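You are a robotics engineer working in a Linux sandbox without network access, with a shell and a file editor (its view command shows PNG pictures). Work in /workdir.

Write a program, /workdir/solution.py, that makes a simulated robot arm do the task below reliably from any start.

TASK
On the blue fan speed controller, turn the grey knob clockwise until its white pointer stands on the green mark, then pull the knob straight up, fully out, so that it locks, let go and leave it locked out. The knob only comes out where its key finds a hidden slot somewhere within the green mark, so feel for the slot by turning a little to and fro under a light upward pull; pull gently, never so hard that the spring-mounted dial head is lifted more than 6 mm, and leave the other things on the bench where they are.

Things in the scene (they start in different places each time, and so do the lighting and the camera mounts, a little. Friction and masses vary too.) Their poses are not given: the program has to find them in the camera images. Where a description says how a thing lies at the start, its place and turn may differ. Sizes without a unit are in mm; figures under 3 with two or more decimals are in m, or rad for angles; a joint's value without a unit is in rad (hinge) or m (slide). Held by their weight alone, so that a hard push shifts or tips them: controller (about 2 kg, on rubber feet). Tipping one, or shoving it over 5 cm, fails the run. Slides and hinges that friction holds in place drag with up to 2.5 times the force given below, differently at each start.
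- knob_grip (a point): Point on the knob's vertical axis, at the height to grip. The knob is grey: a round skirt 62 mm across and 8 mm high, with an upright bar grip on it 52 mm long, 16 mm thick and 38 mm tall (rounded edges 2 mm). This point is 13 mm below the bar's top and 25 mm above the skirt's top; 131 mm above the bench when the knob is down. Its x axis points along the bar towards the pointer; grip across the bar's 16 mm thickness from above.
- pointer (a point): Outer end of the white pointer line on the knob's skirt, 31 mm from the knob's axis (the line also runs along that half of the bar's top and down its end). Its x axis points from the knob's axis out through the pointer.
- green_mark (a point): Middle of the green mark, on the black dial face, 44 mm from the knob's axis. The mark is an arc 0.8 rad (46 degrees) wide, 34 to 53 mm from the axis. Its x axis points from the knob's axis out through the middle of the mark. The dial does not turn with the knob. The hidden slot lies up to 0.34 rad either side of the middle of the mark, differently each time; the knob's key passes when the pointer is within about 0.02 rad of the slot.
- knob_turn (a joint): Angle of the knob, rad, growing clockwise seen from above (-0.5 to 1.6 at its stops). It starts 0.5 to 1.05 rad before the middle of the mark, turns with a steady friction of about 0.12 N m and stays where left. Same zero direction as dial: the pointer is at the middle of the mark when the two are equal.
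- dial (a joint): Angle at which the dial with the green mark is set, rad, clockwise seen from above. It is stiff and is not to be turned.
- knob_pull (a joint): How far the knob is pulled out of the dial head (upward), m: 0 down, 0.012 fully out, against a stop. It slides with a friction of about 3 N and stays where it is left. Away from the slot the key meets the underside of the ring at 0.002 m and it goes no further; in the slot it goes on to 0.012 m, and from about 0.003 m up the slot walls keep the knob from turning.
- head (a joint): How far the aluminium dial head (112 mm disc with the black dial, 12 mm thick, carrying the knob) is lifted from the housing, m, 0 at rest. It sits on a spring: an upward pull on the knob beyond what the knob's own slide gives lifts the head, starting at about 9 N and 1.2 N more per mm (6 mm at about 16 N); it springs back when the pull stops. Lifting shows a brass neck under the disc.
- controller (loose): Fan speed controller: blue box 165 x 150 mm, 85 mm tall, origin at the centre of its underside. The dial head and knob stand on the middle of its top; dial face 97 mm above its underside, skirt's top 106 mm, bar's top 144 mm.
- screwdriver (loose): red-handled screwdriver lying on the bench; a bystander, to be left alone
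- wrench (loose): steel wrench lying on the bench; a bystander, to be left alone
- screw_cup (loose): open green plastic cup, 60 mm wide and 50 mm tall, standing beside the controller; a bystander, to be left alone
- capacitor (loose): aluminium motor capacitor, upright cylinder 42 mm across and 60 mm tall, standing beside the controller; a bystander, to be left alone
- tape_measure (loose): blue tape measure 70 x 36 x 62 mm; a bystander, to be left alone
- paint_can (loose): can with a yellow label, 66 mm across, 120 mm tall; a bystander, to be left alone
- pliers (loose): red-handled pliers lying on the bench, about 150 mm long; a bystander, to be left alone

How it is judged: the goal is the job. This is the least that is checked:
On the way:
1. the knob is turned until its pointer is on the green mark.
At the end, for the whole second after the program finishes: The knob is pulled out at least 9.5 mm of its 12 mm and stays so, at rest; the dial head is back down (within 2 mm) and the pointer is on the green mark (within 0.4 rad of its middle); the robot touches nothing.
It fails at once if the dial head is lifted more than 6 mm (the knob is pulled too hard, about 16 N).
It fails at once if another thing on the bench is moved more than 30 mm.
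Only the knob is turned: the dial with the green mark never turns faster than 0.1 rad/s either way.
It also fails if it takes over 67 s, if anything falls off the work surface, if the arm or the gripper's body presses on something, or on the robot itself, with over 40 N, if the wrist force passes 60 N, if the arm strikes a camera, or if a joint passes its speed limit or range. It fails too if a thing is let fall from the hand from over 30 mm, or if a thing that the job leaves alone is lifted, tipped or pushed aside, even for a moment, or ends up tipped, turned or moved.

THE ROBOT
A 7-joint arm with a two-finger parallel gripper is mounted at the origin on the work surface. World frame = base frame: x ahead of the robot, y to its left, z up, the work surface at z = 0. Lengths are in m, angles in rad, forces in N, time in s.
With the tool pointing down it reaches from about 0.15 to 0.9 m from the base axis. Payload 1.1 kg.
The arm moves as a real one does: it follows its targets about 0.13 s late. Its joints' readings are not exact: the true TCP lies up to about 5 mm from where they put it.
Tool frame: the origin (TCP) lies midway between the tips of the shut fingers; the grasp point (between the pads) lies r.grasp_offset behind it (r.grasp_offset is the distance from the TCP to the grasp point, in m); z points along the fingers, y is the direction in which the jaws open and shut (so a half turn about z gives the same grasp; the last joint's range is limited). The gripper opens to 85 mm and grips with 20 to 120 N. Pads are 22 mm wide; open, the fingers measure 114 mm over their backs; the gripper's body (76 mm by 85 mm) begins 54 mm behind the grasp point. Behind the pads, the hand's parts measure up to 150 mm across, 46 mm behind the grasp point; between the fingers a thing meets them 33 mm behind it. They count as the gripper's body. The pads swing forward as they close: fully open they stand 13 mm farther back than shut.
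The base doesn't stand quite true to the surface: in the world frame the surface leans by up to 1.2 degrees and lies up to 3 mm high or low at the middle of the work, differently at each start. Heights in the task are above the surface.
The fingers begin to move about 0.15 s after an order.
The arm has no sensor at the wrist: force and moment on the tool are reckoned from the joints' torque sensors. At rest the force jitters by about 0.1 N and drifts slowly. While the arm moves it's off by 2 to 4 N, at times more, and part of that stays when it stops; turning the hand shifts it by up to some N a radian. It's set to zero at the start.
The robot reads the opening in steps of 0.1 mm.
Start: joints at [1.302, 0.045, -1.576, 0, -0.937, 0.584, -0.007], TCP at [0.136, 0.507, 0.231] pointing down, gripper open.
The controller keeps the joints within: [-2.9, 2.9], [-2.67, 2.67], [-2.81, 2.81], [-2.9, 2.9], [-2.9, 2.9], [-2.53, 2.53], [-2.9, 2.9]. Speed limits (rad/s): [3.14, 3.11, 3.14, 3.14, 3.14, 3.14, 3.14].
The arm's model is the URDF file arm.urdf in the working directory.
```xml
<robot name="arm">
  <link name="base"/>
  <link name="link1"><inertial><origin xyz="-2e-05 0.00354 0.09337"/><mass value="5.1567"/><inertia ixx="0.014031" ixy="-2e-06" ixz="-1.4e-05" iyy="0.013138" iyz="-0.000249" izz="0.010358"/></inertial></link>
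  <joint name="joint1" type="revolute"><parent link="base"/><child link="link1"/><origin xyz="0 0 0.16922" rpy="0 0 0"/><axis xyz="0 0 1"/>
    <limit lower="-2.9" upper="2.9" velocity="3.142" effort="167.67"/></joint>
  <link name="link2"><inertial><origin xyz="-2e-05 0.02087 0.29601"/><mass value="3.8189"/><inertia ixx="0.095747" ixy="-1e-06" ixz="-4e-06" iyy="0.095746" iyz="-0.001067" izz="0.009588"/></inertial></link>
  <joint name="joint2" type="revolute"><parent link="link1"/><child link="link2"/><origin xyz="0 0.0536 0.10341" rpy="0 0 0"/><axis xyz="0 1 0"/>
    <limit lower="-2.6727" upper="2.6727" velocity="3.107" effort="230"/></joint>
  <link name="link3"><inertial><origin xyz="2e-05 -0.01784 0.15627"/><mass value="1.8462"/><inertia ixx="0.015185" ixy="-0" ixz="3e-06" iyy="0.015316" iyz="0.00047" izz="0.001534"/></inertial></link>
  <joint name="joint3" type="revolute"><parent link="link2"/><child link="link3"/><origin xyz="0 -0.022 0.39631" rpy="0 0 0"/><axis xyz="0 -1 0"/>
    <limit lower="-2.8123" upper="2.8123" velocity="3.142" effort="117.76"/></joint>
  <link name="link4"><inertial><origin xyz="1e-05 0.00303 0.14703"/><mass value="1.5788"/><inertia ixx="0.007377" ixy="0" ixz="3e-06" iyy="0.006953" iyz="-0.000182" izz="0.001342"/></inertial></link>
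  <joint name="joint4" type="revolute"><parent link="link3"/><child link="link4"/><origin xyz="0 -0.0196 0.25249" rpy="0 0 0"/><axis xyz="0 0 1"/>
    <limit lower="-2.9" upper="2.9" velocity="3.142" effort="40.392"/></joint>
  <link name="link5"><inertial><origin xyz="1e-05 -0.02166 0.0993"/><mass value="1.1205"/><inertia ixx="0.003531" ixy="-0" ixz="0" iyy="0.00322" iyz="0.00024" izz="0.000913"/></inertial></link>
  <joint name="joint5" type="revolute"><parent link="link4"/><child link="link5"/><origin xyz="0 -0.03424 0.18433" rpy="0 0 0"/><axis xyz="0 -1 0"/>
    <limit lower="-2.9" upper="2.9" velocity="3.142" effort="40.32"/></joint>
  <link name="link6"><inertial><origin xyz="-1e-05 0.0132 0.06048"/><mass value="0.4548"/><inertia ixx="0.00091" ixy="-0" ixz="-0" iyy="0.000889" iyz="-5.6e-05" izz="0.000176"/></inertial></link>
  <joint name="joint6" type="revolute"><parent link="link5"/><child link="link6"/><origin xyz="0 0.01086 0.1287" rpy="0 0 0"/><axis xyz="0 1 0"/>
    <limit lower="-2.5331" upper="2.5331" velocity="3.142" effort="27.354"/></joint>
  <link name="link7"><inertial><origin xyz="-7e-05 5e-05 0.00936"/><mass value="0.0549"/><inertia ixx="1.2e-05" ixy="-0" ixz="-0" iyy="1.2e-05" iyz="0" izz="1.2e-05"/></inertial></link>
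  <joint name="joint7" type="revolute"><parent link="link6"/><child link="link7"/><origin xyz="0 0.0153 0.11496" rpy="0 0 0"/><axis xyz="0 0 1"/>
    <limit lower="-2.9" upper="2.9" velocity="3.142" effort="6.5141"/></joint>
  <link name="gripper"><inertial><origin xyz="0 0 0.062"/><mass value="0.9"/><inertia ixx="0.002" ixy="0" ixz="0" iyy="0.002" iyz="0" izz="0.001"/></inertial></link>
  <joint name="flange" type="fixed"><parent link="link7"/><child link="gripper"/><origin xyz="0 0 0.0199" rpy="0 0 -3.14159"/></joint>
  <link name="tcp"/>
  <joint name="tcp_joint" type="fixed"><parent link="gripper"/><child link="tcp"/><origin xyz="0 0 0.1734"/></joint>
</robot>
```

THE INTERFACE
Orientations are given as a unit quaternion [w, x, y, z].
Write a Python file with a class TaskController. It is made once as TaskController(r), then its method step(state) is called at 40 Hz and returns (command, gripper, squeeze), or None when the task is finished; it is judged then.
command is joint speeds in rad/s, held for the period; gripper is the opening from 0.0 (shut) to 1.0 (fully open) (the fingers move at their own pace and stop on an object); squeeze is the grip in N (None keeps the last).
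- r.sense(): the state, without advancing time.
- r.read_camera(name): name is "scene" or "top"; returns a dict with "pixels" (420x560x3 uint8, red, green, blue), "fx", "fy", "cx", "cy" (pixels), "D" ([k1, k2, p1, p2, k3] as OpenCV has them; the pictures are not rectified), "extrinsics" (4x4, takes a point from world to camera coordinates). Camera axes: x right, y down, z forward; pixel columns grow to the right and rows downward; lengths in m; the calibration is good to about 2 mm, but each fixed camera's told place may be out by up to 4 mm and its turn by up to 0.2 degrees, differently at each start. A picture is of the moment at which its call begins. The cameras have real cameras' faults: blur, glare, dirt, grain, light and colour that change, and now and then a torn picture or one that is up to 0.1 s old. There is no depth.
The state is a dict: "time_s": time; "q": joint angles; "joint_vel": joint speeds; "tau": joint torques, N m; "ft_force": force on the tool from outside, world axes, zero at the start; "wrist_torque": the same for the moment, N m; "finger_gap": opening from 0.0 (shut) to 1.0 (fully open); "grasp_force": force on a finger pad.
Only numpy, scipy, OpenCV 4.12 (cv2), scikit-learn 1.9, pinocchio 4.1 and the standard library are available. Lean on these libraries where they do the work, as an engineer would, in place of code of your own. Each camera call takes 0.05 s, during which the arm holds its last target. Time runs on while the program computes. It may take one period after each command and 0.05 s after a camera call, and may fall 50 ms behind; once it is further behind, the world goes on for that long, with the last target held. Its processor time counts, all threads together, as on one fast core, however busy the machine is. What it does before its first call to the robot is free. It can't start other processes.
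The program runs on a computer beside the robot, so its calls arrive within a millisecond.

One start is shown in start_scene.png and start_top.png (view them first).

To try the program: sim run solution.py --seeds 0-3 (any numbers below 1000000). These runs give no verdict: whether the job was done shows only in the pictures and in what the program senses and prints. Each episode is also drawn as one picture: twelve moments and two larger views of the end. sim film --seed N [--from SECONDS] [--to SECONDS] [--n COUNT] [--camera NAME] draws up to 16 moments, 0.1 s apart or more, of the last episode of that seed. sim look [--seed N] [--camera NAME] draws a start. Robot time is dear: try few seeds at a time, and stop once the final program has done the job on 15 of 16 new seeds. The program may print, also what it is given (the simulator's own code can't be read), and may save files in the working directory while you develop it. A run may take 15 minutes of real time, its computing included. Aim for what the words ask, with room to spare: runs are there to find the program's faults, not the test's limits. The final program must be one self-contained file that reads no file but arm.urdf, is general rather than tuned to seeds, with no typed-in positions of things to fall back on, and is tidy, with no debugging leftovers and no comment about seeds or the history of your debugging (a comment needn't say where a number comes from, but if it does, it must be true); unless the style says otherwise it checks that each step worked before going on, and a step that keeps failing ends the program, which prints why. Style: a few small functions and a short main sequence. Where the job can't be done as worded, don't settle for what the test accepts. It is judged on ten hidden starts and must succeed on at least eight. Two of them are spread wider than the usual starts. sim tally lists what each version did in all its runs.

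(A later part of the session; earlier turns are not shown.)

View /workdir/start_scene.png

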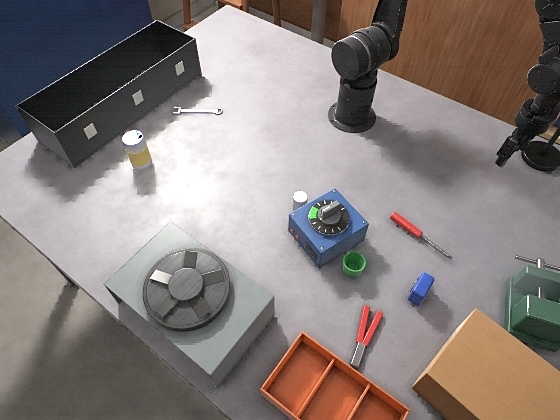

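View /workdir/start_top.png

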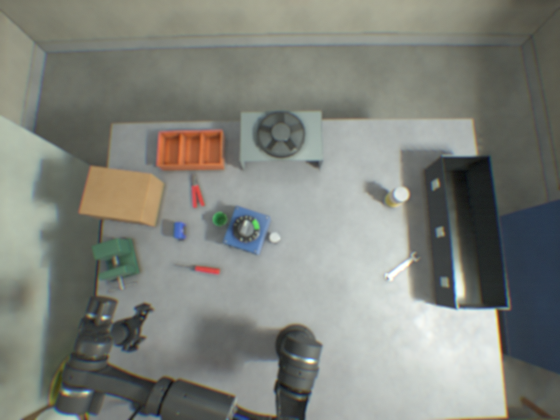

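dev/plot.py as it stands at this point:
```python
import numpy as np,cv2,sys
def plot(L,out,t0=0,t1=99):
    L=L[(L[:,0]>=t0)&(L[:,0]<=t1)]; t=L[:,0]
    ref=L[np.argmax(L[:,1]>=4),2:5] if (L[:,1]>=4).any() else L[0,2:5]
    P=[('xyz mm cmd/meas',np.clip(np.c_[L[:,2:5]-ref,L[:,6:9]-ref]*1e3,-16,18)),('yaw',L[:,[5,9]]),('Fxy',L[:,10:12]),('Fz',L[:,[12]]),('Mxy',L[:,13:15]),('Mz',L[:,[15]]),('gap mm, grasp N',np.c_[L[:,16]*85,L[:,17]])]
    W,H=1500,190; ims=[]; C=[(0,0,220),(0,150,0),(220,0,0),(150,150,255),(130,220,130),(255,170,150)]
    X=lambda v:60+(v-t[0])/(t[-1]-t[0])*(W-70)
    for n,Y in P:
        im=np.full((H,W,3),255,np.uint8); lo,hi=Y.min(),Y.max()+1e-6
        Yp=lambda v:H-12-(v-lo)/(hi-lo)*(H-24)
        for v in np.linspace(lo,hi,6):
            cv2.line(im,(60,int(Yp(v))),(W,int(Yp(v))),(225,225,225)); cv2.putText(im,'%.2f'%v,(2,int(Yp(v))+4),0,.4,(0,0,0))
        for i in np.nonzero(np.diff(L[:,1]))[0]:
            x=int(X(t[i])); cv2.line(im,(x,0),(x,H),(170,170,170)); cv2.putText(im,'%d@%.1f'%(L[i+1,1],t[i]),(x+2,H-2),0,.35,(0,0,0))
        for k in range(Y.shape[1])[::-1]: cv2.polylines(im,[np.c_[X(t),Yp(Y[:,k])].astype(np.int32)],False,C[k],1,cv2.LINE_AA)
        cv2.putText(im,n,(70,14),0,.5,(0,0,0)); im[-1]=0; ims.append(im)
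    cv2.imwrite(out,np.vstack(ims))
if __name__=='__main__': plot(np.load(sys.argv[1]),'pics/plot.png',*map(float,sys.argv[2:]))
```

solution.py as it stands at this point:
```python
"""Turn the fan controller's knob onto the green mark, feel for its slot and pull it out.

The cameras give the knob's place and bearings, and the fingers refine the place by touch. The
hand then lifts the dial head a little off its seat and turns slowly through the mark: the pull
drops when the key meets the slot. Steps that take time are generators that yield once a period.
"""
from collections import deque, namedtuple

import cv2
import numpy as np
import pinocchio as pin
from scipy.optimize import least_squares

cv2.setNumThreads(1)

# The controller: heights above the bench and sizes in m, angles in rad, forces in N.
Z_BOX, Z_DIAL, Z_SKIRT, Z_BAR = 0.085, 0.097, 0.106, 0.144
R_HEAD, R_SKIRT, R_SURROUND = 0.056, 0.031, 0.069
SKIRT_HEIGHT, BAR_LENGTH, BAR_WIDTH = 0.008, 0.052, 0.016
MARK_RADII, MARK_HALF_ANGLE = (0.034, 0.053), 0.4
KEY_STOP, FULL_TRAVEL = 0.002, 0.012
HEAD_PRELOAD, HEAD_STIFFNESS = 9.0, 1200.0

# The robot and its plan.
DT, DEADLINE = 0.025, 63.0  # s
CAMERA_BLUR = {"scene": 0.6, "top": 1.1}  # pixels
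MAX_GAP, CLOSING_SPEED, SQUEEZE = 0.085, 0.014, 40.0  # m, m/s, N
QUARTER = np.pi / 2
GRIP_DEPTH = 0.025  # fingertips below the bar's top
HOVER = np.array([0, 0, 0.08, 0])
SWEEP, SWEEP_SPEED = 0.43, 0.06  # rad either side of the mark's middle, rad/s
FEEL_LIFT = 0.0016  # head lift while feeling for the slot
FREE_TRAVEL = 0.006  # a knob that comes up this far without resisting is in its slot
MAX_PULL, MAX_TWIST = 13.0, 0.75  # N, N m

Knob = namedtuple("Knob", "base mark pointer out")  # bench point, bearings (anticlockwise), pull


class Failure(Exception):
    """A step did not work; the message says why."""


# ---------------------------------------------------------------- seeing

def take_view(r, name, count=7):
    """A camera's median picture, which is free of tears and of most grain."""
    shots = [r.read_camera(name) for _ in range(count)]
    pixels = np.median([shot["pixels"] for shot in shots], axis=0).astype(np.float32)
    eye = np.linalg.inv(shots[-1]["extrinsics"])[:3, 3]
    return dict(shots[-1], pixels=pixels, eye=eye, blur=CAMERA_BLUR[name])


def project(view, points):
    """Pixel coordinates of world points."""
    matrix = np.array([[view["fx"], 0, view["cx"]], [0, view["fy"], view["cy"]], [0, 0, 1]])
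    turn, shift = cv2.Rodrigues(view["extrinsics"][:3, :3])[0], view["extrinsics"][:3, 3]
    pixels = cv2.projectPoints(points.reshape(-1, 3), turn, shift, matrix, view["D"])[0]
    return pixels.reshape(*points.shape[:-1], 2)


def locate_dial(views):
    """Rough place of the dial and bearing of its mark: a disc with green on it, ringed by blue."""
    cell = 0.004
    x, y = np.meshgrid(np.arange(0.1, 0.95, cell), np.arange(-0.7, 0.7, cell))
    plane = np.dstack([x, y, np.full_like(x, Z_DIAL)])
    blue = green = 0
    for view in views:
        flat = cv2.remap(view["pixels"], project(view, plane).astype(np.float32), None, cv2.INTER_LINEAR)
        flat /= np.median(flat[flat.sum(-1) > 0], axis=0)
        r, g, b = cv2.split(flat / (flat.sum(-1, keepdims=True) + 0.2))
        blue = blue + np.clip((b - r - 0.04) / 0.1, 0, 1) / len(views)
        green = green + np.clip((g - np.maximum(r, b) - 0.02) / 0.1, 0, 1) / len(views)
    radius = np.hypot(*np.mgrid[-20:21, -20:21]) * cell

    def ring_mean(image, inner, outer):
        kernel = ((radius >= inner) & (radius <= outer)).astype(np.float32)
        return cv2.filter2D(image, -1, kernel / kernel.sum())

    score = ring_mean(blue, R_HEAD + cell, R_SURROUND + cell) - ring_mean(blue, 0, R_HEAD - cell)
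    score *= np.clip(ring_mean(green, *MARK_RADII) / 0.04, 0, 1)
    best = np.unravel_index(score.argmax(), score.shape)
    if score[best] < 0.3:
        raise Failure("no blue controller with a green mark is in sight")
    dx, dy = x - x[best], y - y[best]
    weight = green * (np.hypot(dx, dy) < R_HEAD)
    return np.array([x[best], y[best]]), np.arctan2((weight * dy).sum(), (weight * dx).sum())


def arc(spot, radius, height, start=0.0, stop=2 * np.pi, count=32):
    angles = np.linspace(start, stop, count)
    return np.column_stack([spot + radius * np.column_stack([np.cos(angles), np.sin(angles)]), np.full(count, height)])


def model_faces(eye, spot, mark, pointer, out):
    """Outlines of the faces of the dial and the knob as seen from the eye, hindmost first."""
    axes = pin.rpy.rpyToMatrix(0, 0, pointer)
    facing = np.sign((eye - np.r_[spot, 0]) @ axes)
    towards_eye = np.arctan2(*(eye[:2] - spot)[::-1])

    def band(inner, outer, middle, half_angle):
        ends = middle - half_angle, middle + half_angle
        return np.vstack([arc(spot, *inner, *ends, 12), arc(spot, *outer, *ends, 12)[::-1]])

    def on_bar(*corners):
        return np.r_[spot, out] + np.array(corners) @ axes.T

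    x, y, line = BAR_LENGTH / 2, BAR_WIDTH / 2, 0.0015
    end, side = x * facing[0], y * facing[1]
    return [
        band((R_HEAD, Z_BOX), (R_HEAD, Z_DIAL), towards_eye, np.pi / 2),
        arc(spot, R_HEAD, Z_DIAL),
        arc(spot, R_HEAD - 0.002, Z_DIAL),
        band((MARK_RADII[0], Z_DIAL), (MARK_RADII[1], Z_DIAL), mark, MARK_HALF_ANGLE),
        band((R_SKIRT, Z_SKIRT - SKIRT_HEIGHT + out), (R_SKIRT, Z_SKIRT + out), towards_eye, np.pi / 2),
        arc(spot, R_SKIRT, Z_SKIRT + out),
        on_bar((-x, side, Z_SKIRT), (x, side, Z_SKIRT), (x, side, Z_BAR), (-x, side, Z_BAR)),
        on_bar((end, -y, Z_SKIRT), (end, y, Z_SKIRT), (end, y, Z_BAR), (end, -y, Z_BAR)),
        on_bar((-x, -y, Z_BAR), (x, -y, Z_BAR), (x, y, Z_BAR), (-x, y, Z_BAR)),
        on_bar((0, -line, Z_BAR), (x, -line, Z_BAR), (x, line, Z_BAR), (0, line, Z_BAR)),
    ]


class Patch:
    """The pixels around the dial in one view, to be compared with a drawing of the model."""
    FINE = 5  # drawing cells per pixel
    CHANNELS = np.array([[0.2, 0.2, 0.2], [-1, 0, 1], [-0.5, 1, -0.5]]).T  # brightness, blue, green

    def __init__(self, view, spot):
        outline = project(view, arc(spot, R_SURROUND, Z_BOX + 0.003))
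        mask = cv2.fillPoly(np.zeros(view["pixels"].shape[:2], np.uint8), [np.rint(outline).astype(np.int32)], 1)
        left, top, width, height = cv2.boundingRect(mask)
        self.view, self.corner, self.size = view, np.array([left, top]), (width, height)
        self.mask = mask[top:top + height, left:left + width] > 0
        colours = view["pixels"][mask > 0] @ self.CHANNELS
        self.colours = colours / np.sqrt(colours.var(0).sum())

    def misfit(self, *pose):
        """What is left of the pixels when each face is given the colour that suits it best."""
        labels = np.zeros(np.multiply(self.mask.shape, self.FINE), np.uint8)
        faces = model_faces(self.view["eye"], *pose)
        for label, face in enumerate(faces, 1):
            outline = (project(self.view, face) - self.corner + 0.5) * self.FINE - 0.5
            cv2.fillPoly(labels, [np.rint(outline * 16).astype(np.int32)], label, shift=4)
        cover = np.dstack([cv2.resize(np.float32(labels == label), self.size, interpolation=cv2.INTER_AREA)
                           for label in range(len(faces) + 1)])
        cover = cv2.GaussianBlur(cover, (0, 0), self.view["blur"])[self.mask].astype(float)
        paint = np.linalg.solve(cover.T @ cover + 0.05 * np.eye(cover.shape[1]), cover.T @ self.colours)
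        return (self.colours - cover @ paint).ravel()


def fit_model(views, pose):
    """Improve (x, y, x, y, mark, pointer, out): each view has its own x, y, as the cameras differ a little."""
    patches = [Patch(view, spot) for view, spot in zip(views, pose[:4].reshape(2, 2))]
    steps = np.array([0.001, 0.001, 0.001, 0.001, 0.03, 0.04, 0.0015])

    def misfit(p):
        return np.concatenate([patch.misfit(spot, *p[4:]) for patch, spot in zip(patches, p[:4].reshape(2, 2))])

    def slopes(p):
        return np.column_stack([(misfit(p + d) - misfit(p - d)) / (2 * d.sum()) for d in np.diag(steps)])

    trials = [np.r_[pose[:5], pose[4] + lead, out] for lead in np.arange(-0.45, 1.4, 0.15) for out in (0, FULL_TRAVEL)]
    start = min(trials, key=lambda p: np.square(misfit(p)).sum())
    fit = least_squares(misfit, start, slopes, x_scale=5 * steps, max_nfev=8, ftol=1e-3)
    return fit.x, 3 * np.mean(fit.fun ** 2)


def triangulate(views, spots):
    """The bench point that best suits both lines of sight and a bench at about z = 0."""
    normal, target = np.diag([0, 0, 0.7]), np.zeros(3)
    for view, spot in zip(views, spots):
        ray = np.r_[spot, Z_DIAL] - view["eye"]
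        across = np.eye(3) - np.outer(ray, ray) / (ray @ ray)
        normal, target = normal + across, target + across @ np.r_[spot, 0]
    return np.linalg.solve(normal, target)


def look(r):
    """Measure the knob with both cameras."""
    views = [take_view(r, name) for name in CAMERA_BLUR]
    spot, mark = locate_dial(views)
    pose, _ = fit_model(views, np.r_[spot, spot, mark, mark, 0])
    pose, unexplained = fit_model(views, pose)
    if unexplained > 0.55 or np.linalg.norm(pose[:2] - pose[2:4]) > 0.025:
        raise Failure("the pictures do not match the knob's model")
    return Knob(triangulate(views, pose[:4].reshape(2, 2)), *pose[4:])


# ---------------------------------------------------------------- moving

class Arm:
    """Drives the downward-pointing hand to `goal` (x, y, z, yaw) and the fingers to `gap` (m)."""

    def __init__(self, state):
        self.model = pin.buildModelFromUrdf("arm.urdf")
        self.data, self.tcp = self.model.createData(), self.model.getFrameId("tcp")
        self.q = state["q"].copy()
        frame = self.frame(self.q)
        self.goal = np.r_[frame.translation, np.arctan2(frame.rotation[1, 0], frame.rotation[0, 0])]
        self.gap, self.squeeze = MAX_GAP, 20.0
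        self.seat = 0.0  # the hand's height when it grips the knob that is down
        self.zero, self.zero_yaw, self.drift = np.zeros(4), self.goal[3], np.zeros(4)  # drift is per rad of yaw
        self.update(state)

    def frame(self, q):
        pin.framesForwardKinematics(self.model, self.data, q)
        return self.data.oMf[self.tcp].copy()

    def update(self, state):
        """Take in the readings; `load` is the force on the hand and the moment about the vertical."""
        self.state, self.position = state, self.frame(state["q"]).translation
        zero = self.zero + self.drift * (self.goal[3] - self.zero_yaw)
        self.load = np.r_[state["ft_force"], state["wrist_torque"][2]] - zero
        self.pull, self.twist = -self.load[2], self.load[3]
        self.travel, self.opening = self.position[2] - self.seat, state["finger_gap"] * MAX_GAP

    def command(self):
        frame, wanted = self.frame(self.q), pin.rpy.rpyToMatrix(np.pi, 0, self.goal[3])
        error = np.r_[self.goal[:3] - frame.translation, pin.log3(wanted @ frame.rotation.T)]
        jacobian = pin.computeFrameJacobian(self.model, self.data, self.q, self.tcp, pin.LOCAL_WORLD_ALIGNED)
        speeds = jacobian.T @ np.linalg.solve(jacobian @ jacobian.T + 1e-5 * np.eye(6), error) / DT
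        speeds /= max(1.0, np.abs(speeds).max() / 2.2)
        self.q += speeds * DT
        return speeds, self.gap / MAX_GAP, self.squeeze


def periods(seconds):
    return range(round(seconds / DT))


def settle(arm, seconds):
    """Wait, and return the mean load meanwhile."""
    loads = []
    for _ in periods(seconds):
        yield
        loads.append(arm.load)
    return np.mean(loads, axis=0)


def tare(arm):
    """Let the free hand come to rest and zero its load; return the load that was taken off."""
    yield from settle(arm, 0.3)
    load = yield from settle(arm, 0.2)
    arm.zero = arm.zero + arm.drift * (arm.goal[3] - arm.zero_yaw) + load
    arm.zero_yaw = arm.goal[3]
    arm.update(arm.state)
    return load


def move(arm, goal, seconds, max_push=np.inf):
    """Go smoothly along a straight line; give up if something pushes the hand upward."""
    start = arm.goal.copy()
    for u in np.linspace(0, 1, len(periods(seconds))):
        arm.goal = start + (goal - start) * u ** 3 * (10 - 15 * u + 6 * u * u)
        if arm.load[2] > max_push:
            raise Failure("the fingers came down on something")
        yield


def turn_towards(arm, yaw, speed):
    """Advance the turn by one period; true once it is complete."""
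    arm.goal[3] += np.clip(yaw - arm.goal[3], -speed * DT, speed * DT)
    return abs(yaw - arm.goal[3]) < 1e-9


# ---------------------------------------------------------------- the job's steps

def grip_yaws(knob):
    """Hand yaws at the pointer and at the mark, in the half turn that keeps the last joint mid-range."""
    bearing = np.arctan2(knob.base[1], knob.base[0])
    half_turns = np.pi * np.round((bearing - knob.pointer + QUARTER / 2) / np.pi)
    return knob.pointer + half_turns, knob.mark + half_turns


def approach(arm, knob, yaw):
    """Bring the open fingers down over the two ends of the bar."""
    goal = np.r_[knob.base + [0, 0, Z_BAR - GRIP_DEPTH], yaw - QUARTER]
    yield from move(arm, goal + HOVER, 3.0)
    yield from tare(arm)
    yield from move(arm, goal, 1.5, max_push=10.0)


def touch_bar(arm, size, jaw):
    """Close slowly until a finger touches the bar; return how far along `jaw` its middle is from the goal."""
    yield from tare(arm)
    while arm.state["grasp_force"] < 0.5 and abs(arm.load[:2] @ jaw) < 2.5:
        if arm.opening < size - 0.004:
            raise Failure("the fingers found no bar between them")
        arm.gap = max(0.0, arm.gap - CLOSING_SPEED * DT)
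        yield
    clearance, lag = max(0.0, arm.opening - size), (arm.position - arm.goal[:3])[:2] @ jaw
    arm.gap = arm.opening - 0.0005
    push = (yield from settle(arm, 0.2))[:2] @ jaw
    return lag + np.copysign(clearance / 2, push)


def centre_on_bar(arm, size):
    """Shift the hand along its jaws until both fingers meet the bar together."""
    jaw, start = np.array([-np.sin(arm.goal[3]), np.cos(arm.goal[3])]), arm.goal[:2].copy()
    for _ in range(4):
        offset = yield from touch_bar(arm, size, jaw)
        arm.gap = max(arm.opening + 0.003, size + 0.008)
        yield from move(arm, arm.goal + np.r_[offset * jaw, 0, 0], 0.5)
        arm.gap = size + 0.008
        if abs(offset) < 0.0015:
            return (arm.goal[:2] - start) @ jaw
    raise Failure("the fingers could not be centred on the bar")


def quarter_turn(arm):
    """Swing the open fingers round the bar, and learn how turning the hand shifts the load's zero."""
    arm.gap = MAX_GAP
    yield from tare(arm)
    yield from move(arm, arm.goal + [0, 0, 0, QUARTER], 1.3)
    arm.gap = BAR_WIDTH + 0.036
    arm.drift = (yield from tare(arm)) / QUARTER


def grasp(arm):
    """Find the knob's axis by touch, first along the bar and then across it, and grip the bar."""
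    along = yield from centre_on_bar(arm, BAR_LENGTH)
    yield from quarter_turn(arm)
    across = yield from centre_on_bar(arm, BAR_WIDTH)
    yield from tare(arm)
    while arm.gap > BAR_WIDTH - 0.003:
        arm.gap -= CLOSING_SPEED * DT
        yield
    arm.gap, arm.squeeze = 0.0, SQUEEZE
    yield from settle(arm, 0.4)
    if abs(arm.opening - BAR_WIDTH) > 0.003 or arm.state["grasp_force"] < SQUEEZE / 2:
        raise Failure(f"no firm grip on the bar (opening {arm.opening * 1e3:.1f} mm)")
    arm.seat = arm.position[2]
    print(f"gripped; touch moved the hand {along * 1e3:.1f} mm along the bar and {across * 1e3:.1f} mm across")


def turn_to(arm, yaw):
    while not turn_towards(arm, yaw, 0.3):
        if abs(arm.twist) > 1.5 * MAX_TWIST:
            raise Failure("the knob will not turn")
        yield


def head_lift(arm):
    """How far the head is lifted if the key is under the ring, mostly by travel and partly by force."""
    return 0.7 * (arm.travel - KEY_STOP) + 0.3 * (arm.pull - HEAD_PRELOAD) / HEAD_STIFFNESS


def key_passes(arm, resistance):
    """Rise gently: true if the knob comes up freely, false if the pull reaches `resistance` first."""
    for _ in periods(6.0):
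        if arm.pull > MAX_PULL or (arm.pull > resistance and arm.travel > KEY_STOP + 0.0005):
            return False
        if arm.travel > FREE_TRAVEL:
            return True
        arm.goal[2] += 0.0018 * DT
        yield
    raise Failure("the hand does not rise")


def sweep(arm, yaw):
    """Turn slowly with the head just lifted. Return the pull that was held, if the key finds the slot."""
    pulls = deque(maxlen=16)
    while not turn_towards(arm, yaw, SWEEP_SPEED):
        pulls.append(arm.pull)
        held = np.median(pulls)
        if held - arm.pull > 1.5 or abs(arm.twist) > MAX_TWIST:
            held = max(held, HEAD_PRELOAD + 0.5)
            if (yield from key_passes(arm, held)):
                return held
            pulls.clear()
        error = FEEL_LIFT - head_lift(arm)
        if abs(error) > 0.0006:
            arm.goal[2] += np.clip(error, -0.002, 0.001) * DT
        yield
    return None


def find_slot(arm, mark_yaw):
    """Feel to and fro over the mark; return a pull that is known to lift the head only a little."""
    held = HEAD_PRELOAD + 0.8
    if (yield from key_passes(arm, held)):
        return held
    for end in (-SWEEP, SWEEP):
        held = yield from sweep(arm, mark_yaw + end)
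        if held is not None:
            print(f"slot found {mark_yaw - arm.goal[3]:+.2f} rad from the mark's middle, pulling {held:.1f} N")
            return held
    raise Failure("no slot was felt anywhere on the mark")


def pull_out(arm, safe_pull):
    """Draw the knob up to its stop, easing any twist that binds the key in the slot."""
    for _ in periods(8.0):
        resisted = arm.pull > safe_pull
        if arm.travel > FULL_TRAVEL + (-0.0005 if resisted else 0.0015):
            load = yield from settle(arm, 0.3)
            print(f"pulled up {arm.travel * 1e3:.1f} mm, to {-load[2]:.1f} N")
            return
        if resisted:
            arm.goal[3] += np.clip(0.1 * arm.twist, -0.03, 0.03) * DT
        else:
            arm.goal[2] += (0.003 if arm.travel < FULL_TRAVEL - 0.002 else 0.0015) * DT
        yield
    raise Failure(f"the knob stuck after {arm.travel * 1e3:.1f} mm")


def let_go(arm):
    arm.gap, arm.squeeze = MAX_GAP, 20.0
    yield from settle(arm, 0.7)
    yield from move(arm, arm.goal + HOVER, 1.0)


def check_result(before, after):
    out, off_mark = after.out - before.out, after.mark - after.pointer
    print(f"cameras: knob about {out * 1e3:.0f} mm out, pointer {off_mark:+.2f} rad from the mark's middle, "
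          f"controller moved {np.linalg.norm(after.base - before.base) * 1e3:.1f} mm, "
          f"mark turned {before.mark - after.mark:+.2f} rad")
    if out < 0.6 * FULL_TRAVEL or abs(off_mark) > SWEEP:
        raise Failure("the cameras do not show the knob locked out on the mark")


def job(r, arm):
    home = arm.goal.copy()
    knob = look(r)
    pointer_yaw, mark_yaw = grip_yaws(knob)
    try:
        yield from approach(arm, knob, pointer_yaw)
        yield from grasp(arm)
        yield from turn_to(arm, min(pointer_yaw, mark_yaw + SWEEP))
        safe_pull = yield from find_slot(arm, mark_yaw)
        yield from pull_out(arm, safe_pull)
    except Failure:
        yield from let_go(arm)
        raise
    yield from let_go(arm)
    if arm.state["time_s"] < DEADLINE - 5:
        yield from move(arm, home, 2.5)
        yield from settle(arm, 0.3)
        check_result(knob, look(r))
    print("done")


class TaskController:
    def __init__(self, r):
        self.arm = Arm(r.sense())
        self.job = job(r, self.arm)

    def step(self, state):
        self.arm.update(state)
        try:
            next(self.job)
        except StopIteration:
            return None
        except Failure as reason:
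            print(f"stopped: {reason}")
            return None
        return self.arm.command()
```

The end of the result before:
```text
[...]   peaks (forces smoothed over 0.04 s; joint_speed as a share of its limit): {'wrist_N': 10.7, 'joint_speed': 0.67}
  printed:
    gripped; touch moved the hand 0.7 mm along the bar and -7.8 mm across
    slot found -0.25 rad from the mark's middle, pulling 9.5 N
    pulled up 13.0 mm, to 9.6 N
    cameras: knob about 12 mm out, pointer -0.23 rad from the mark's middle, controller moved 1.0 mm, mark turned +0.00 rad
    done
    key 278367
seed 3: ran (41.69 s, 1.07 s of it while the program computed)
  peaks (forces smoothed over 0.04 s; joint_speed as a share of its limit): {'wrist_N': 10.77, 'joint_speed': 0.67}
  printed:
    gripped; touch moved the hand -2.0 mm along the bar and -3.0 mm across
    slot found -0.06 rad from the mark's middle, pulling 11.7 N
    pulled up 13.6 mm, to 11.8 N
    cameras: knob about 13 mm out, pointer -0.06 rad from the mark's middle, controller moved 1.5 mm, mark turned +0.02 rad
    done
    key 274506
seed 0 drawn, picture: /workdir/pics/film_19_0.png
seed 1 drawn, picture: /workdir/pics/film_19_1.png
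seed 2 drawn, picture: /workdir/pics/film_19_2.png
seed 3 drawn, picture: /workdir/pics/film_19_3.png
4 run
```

```bash
cd /workdir; python dev/plot.py data/log_237536.npy 5 41; cp pics/plot.png pics/plot_a.png;  python dev/plot.py data/log_274506.npy 5 38
```

View /workdir/pics/plot_a.png

View /workdir/pics/plot.png

View /workdir/pics/film_19_1.png

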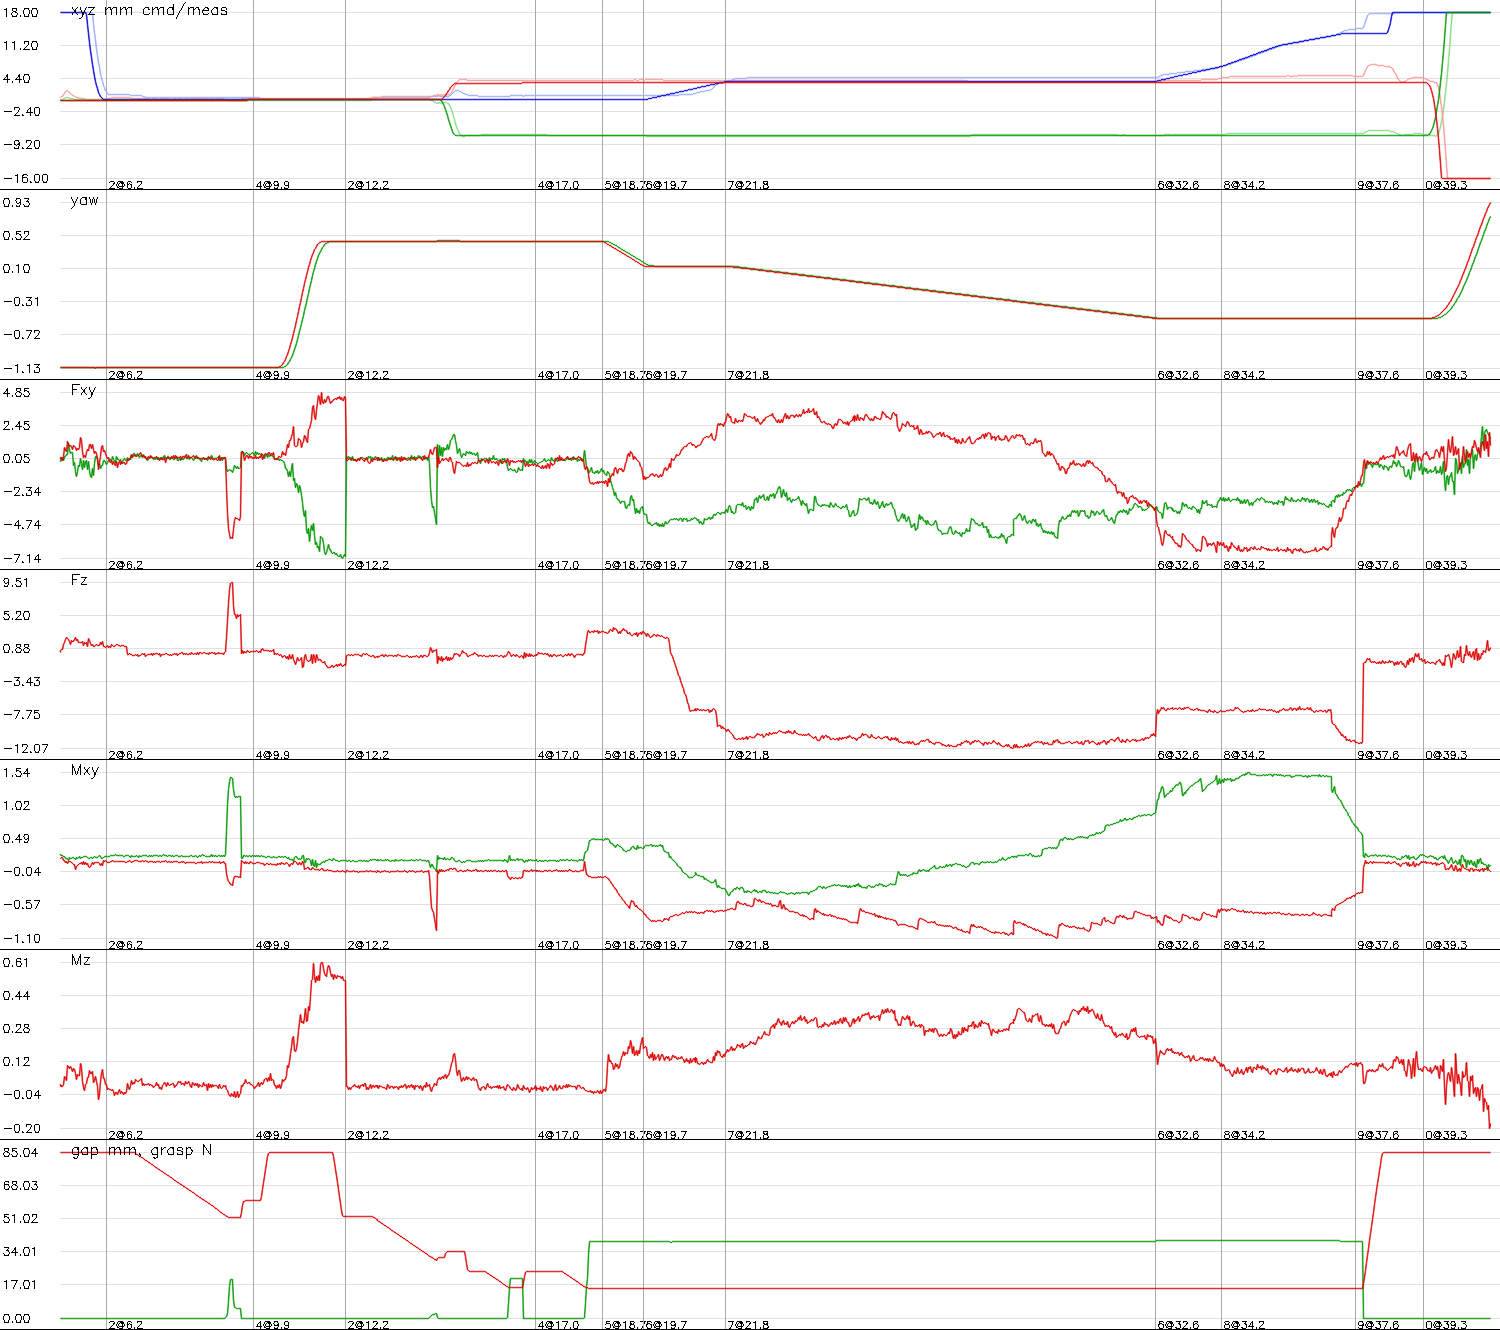

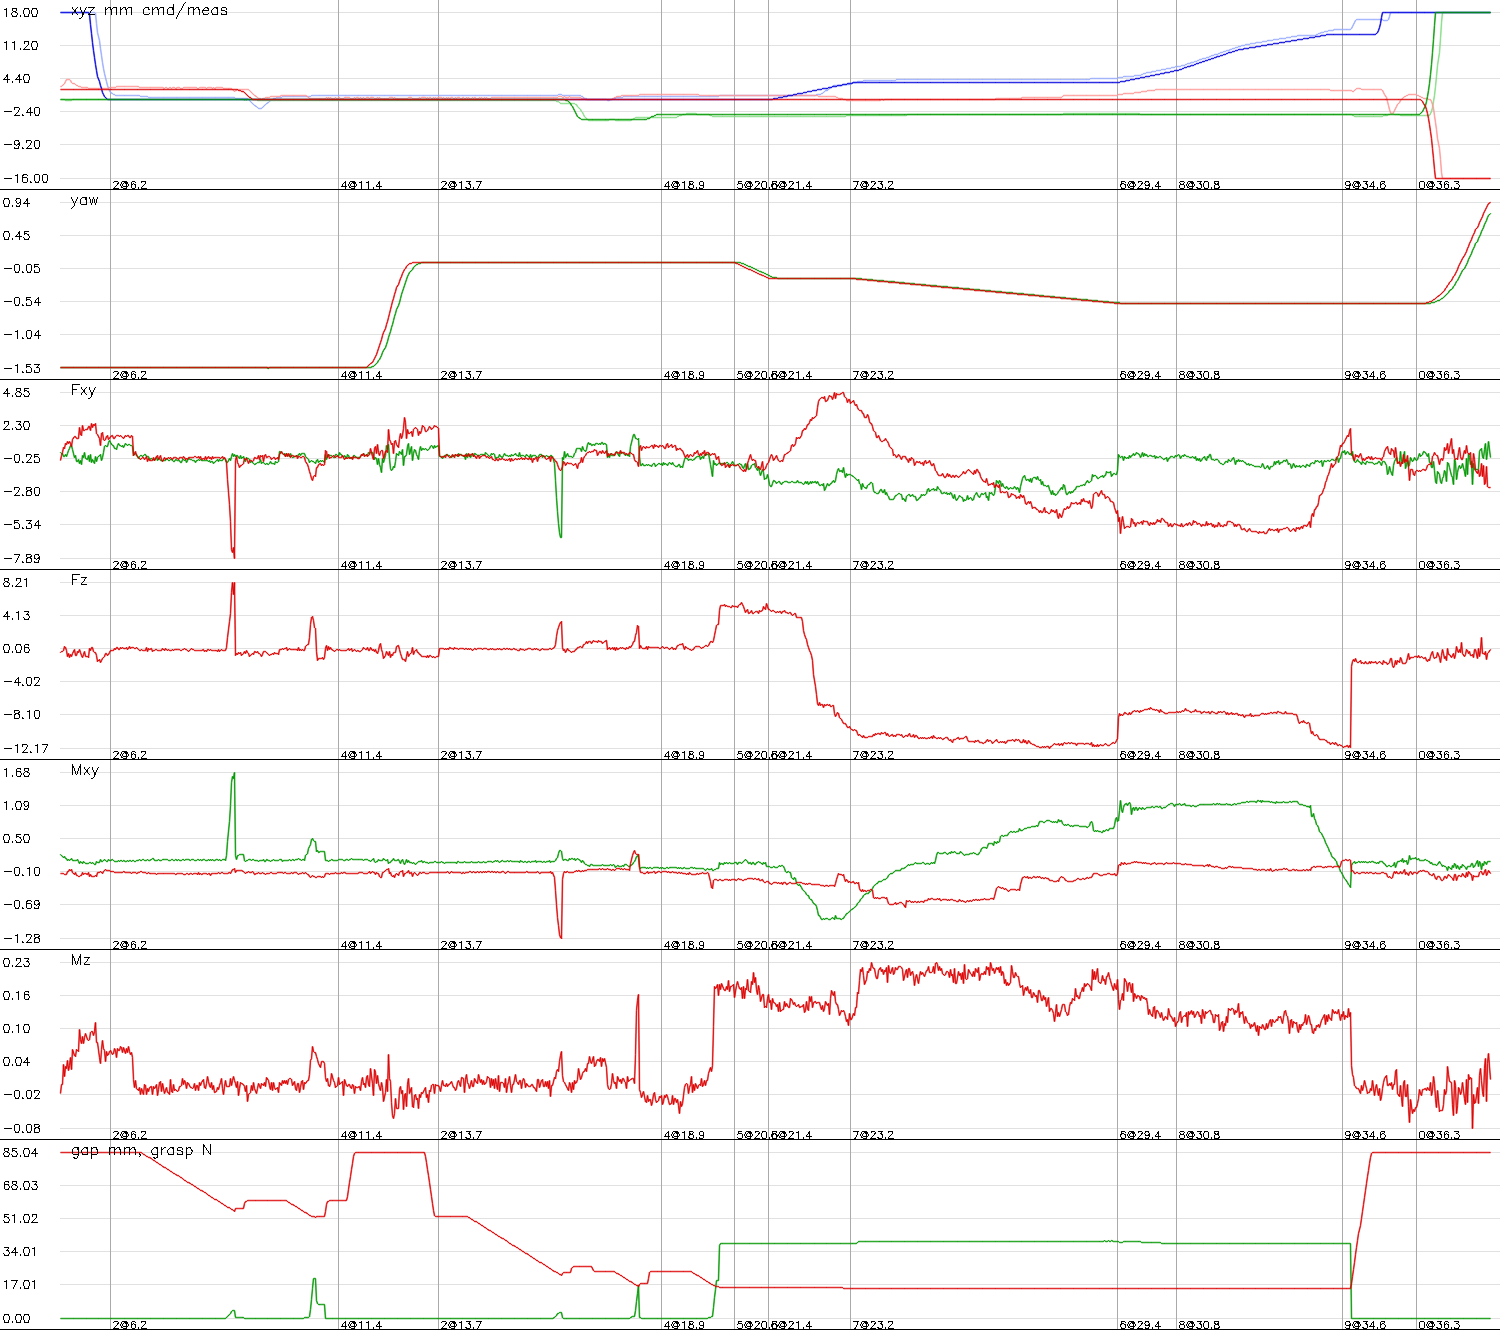

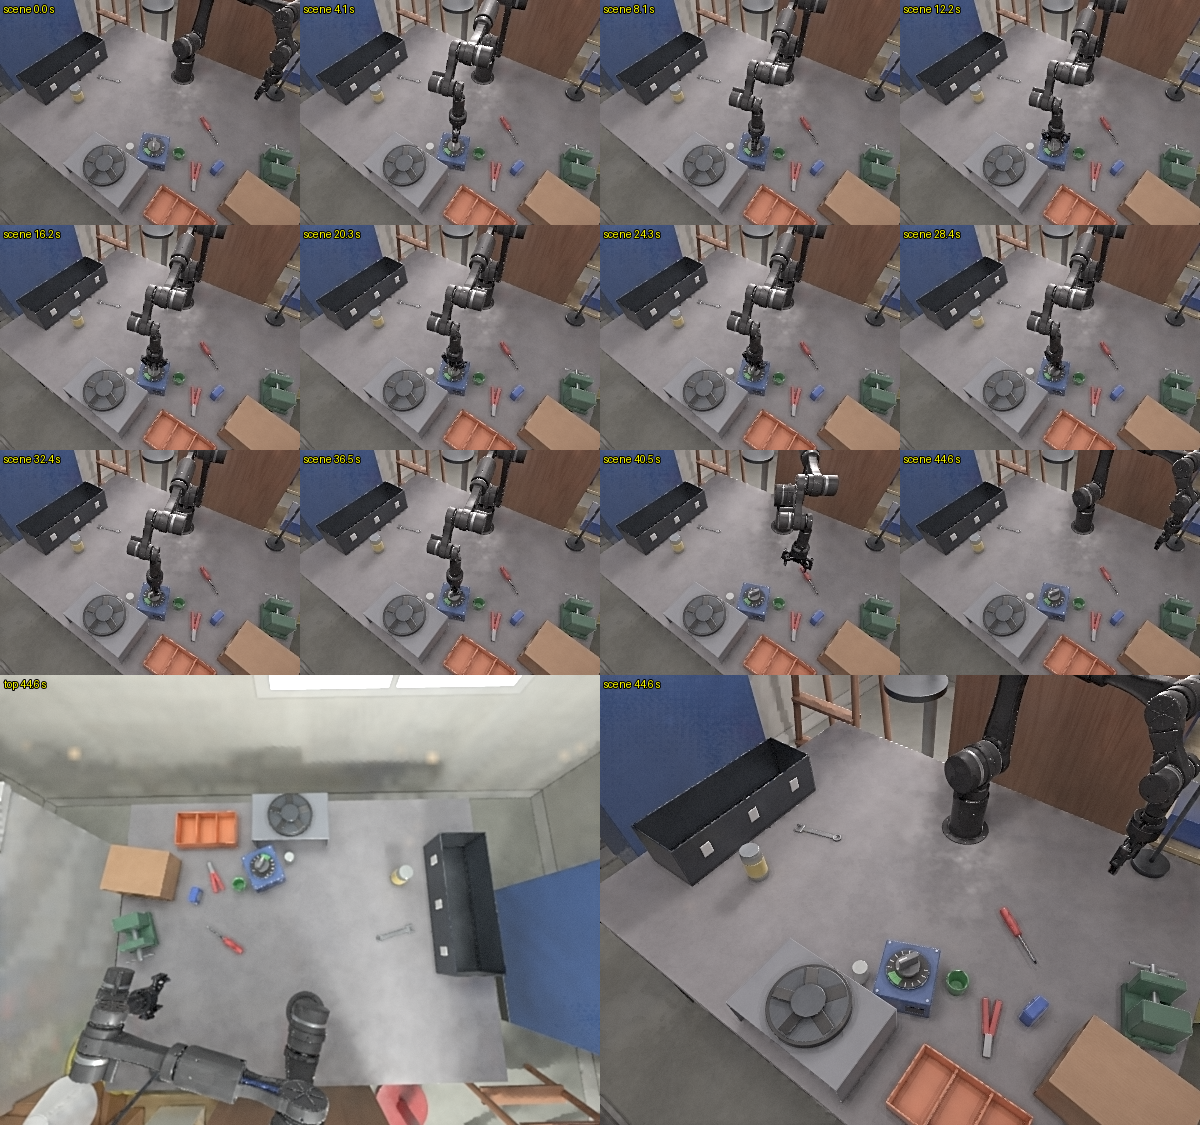

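```bash
cd /workdir; python - <<'E'
s=open('solution.py').read()
def rep(a,b):
    global s
    assert s.count(a)==1,a
    s=s.replace(a,b)
def between(a,b,new):
    global s
    i=s.index(a); j=s.index(b,i); s=s[:i]+new+s[j:]
between('def sweep','def find_slot','''def sweep(arm, yaw):
    """Turn slowly with the head just lifted. If the key finds the slot, return the pull that was held."""
    pulls, sense = deque(maxlen=16), np.sign(yaw - arm.goal[3])
    while not turn_towards(arm, yaw, SWEEP_SPEED):
        pulls.append(arm.pull)
        held = max(np.median(pulls), HEAD_PRELOAD + 0.5)
        at_wall = abs(arm.twist) > MAX_TWIST
        if at_wall:
            yield from move(arm, arm.goal - [0, 0, 0, sense * 0.03], 0.8)
        if at_wall or np.median(pulls) - arm.pull > PULL_DROP:
            if (yield from key_passes(arm, held + 0.5)):
                return held
            if at_wall:
                raise Failure("the knob will neither turn nor come up")
            pulls.clear()
        error = FEEL_LIFT - head_lift(arm)
        if abs(error) > 0.0006:
            arm.goal[2] += np.clip(error, -0.002, 0.001) * DT
        yield
    return None


''')
rep("MAX_PULL, MAX_TWIST = 13.0, 0.75  # N, N m","PULL_DROP = 1.2  # a sudden loss of this much pull hints at the slot\nMAX_PULL, MAX_TWIST = 13.0, 0.75  # N, N m")
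rep("DT, DEADLINE = 0.025, 63.0  # s","DT, LAST_LOOK = 0.025, 60.0  # s: the period, and the latest time to set off for a closing look")
rep("arm.drift = (yield from tare(arm)) / QUARTER","arm.drift = arm.drift + (yield from tare(arm)) / QUARTER")
rep('''        self.gap, self.squeeze = MAX_GAP, 20.0
''','''        self.home = self.goal.copy()
        self.gap, self.squeeze = MAX_GAP, 20.0
''')
between('def let_go','def check_result','''def let_go(arm):
    arm.gap, arm.squeeze = MAX_GAP, 20.0
    yield from settle(arm, 0.7)
    yield from move(arm, arm.goal + HOVER, 1.0)


def clear_view(arm):
    yield from move(arm, arm.home, 2.5)
    yield from settle(arm, 0.3)


def take_hold(r, arm, tries=3):
    """Find and grip the knob, starting afresh if that goes wrong; return the knob as it was seen."""
    for _ in range(tries):
        try:
            knob = look(r)
            yield from approach(arm, knob)
            yield from grasp(arm)
            return knob
        except Failure as reason:
            print(f"no hold on the knob: {reason}")
        if not np.allclose(arm.goal, arm.home):
            yield from let_go(arm)
            yield from clear_view(arm)
    raise Failure(f"the knob could not be gripped in {tries} tries")


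''')
between('def job','class TaskController','''def job(r, arm):
    knob = yield from take_hold(r, arm)
    pointer_yaw, mark_yaw = grip_yaws(knob)
    try:
        yield from turn_to(arm, min(pointer_yaw, mark_yaw + SWEEP))
        safe_pull = yield from find_slot(arm, mark_yaw)
        yield from pull_out(arm, safe_pull)
    except Failure:
        yield from let_go(arm)
        raise
    yield from let_go(arm)
    if arm.state["time_s"] < LAST_LOOK:
        yield from clear_view(arm)
        check_result(knob, look(r))
    print("done")


''')
rep("def approach(arm, knob, yaw):","def approach(arm, knob):")
rep("yaw - QUARTER]","grip_yaws(knob)[0] - QUARTER]")
open('solution.py','w').write(s)
E
(sed 's/^PULL_DROP = 1.2/PULL_DROP = 99/' solution.py; cat dev/tail.py) > dev/nodrop.py; sim run dev/nodrop.py --seeds 2-3; python dev/plot.py data/log_274506.npy 19 40
```

View /workdir/pics/plot.png

```text
seed 2: ran (40.81 s, 0.91 s of it while the program computed)
  peaks (forces smoothed over 0.04 s; joint_speed as a share of its limit): {'wrist_N': 10.7, 'joint_speed': 0.67}
  printed:
    gripped; touch moved the hand 0.7 mm along the bar and -7.8 mm across
    slot found -0.08 rad from the mark's middle, pulling 9.5 N
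    pulled up 13.1 mm, to 9.5 N
    cameras: knob about 11 mm out, pointer -0.19 rad from the mark's middle, controller moved 1.6 mm, mark turned +0.11 rad
    done
    key 278367
seed 3: ran (47.04 s, 0.99 s of it while the program computed)
  peaks (forces smoothed over 0.04 s; joint_speed as a share of its limit): {'wrist_N': 10.77, 'joint_speed': 0.67}
  printed:
    gripped; touch moved the hand -2.0 mm along the bar and -3.0 mm across
    slot found +0.21 rad from the mark's middle, pulling 9.5 N
    pulled up 12.6 mm, to 9.7 N
    cameras: knob about 14 mm out, pointer -0.05 rad from the mark's middle, controller moved 1.4 mm, mark turned +0.23 rad
    done
    key 274506
seed 2 drawn, picture: /workdir/pics/film_21_2.png
seed 3 drawn, picture: /workdir/pics/film_21_3.png
2 run
```

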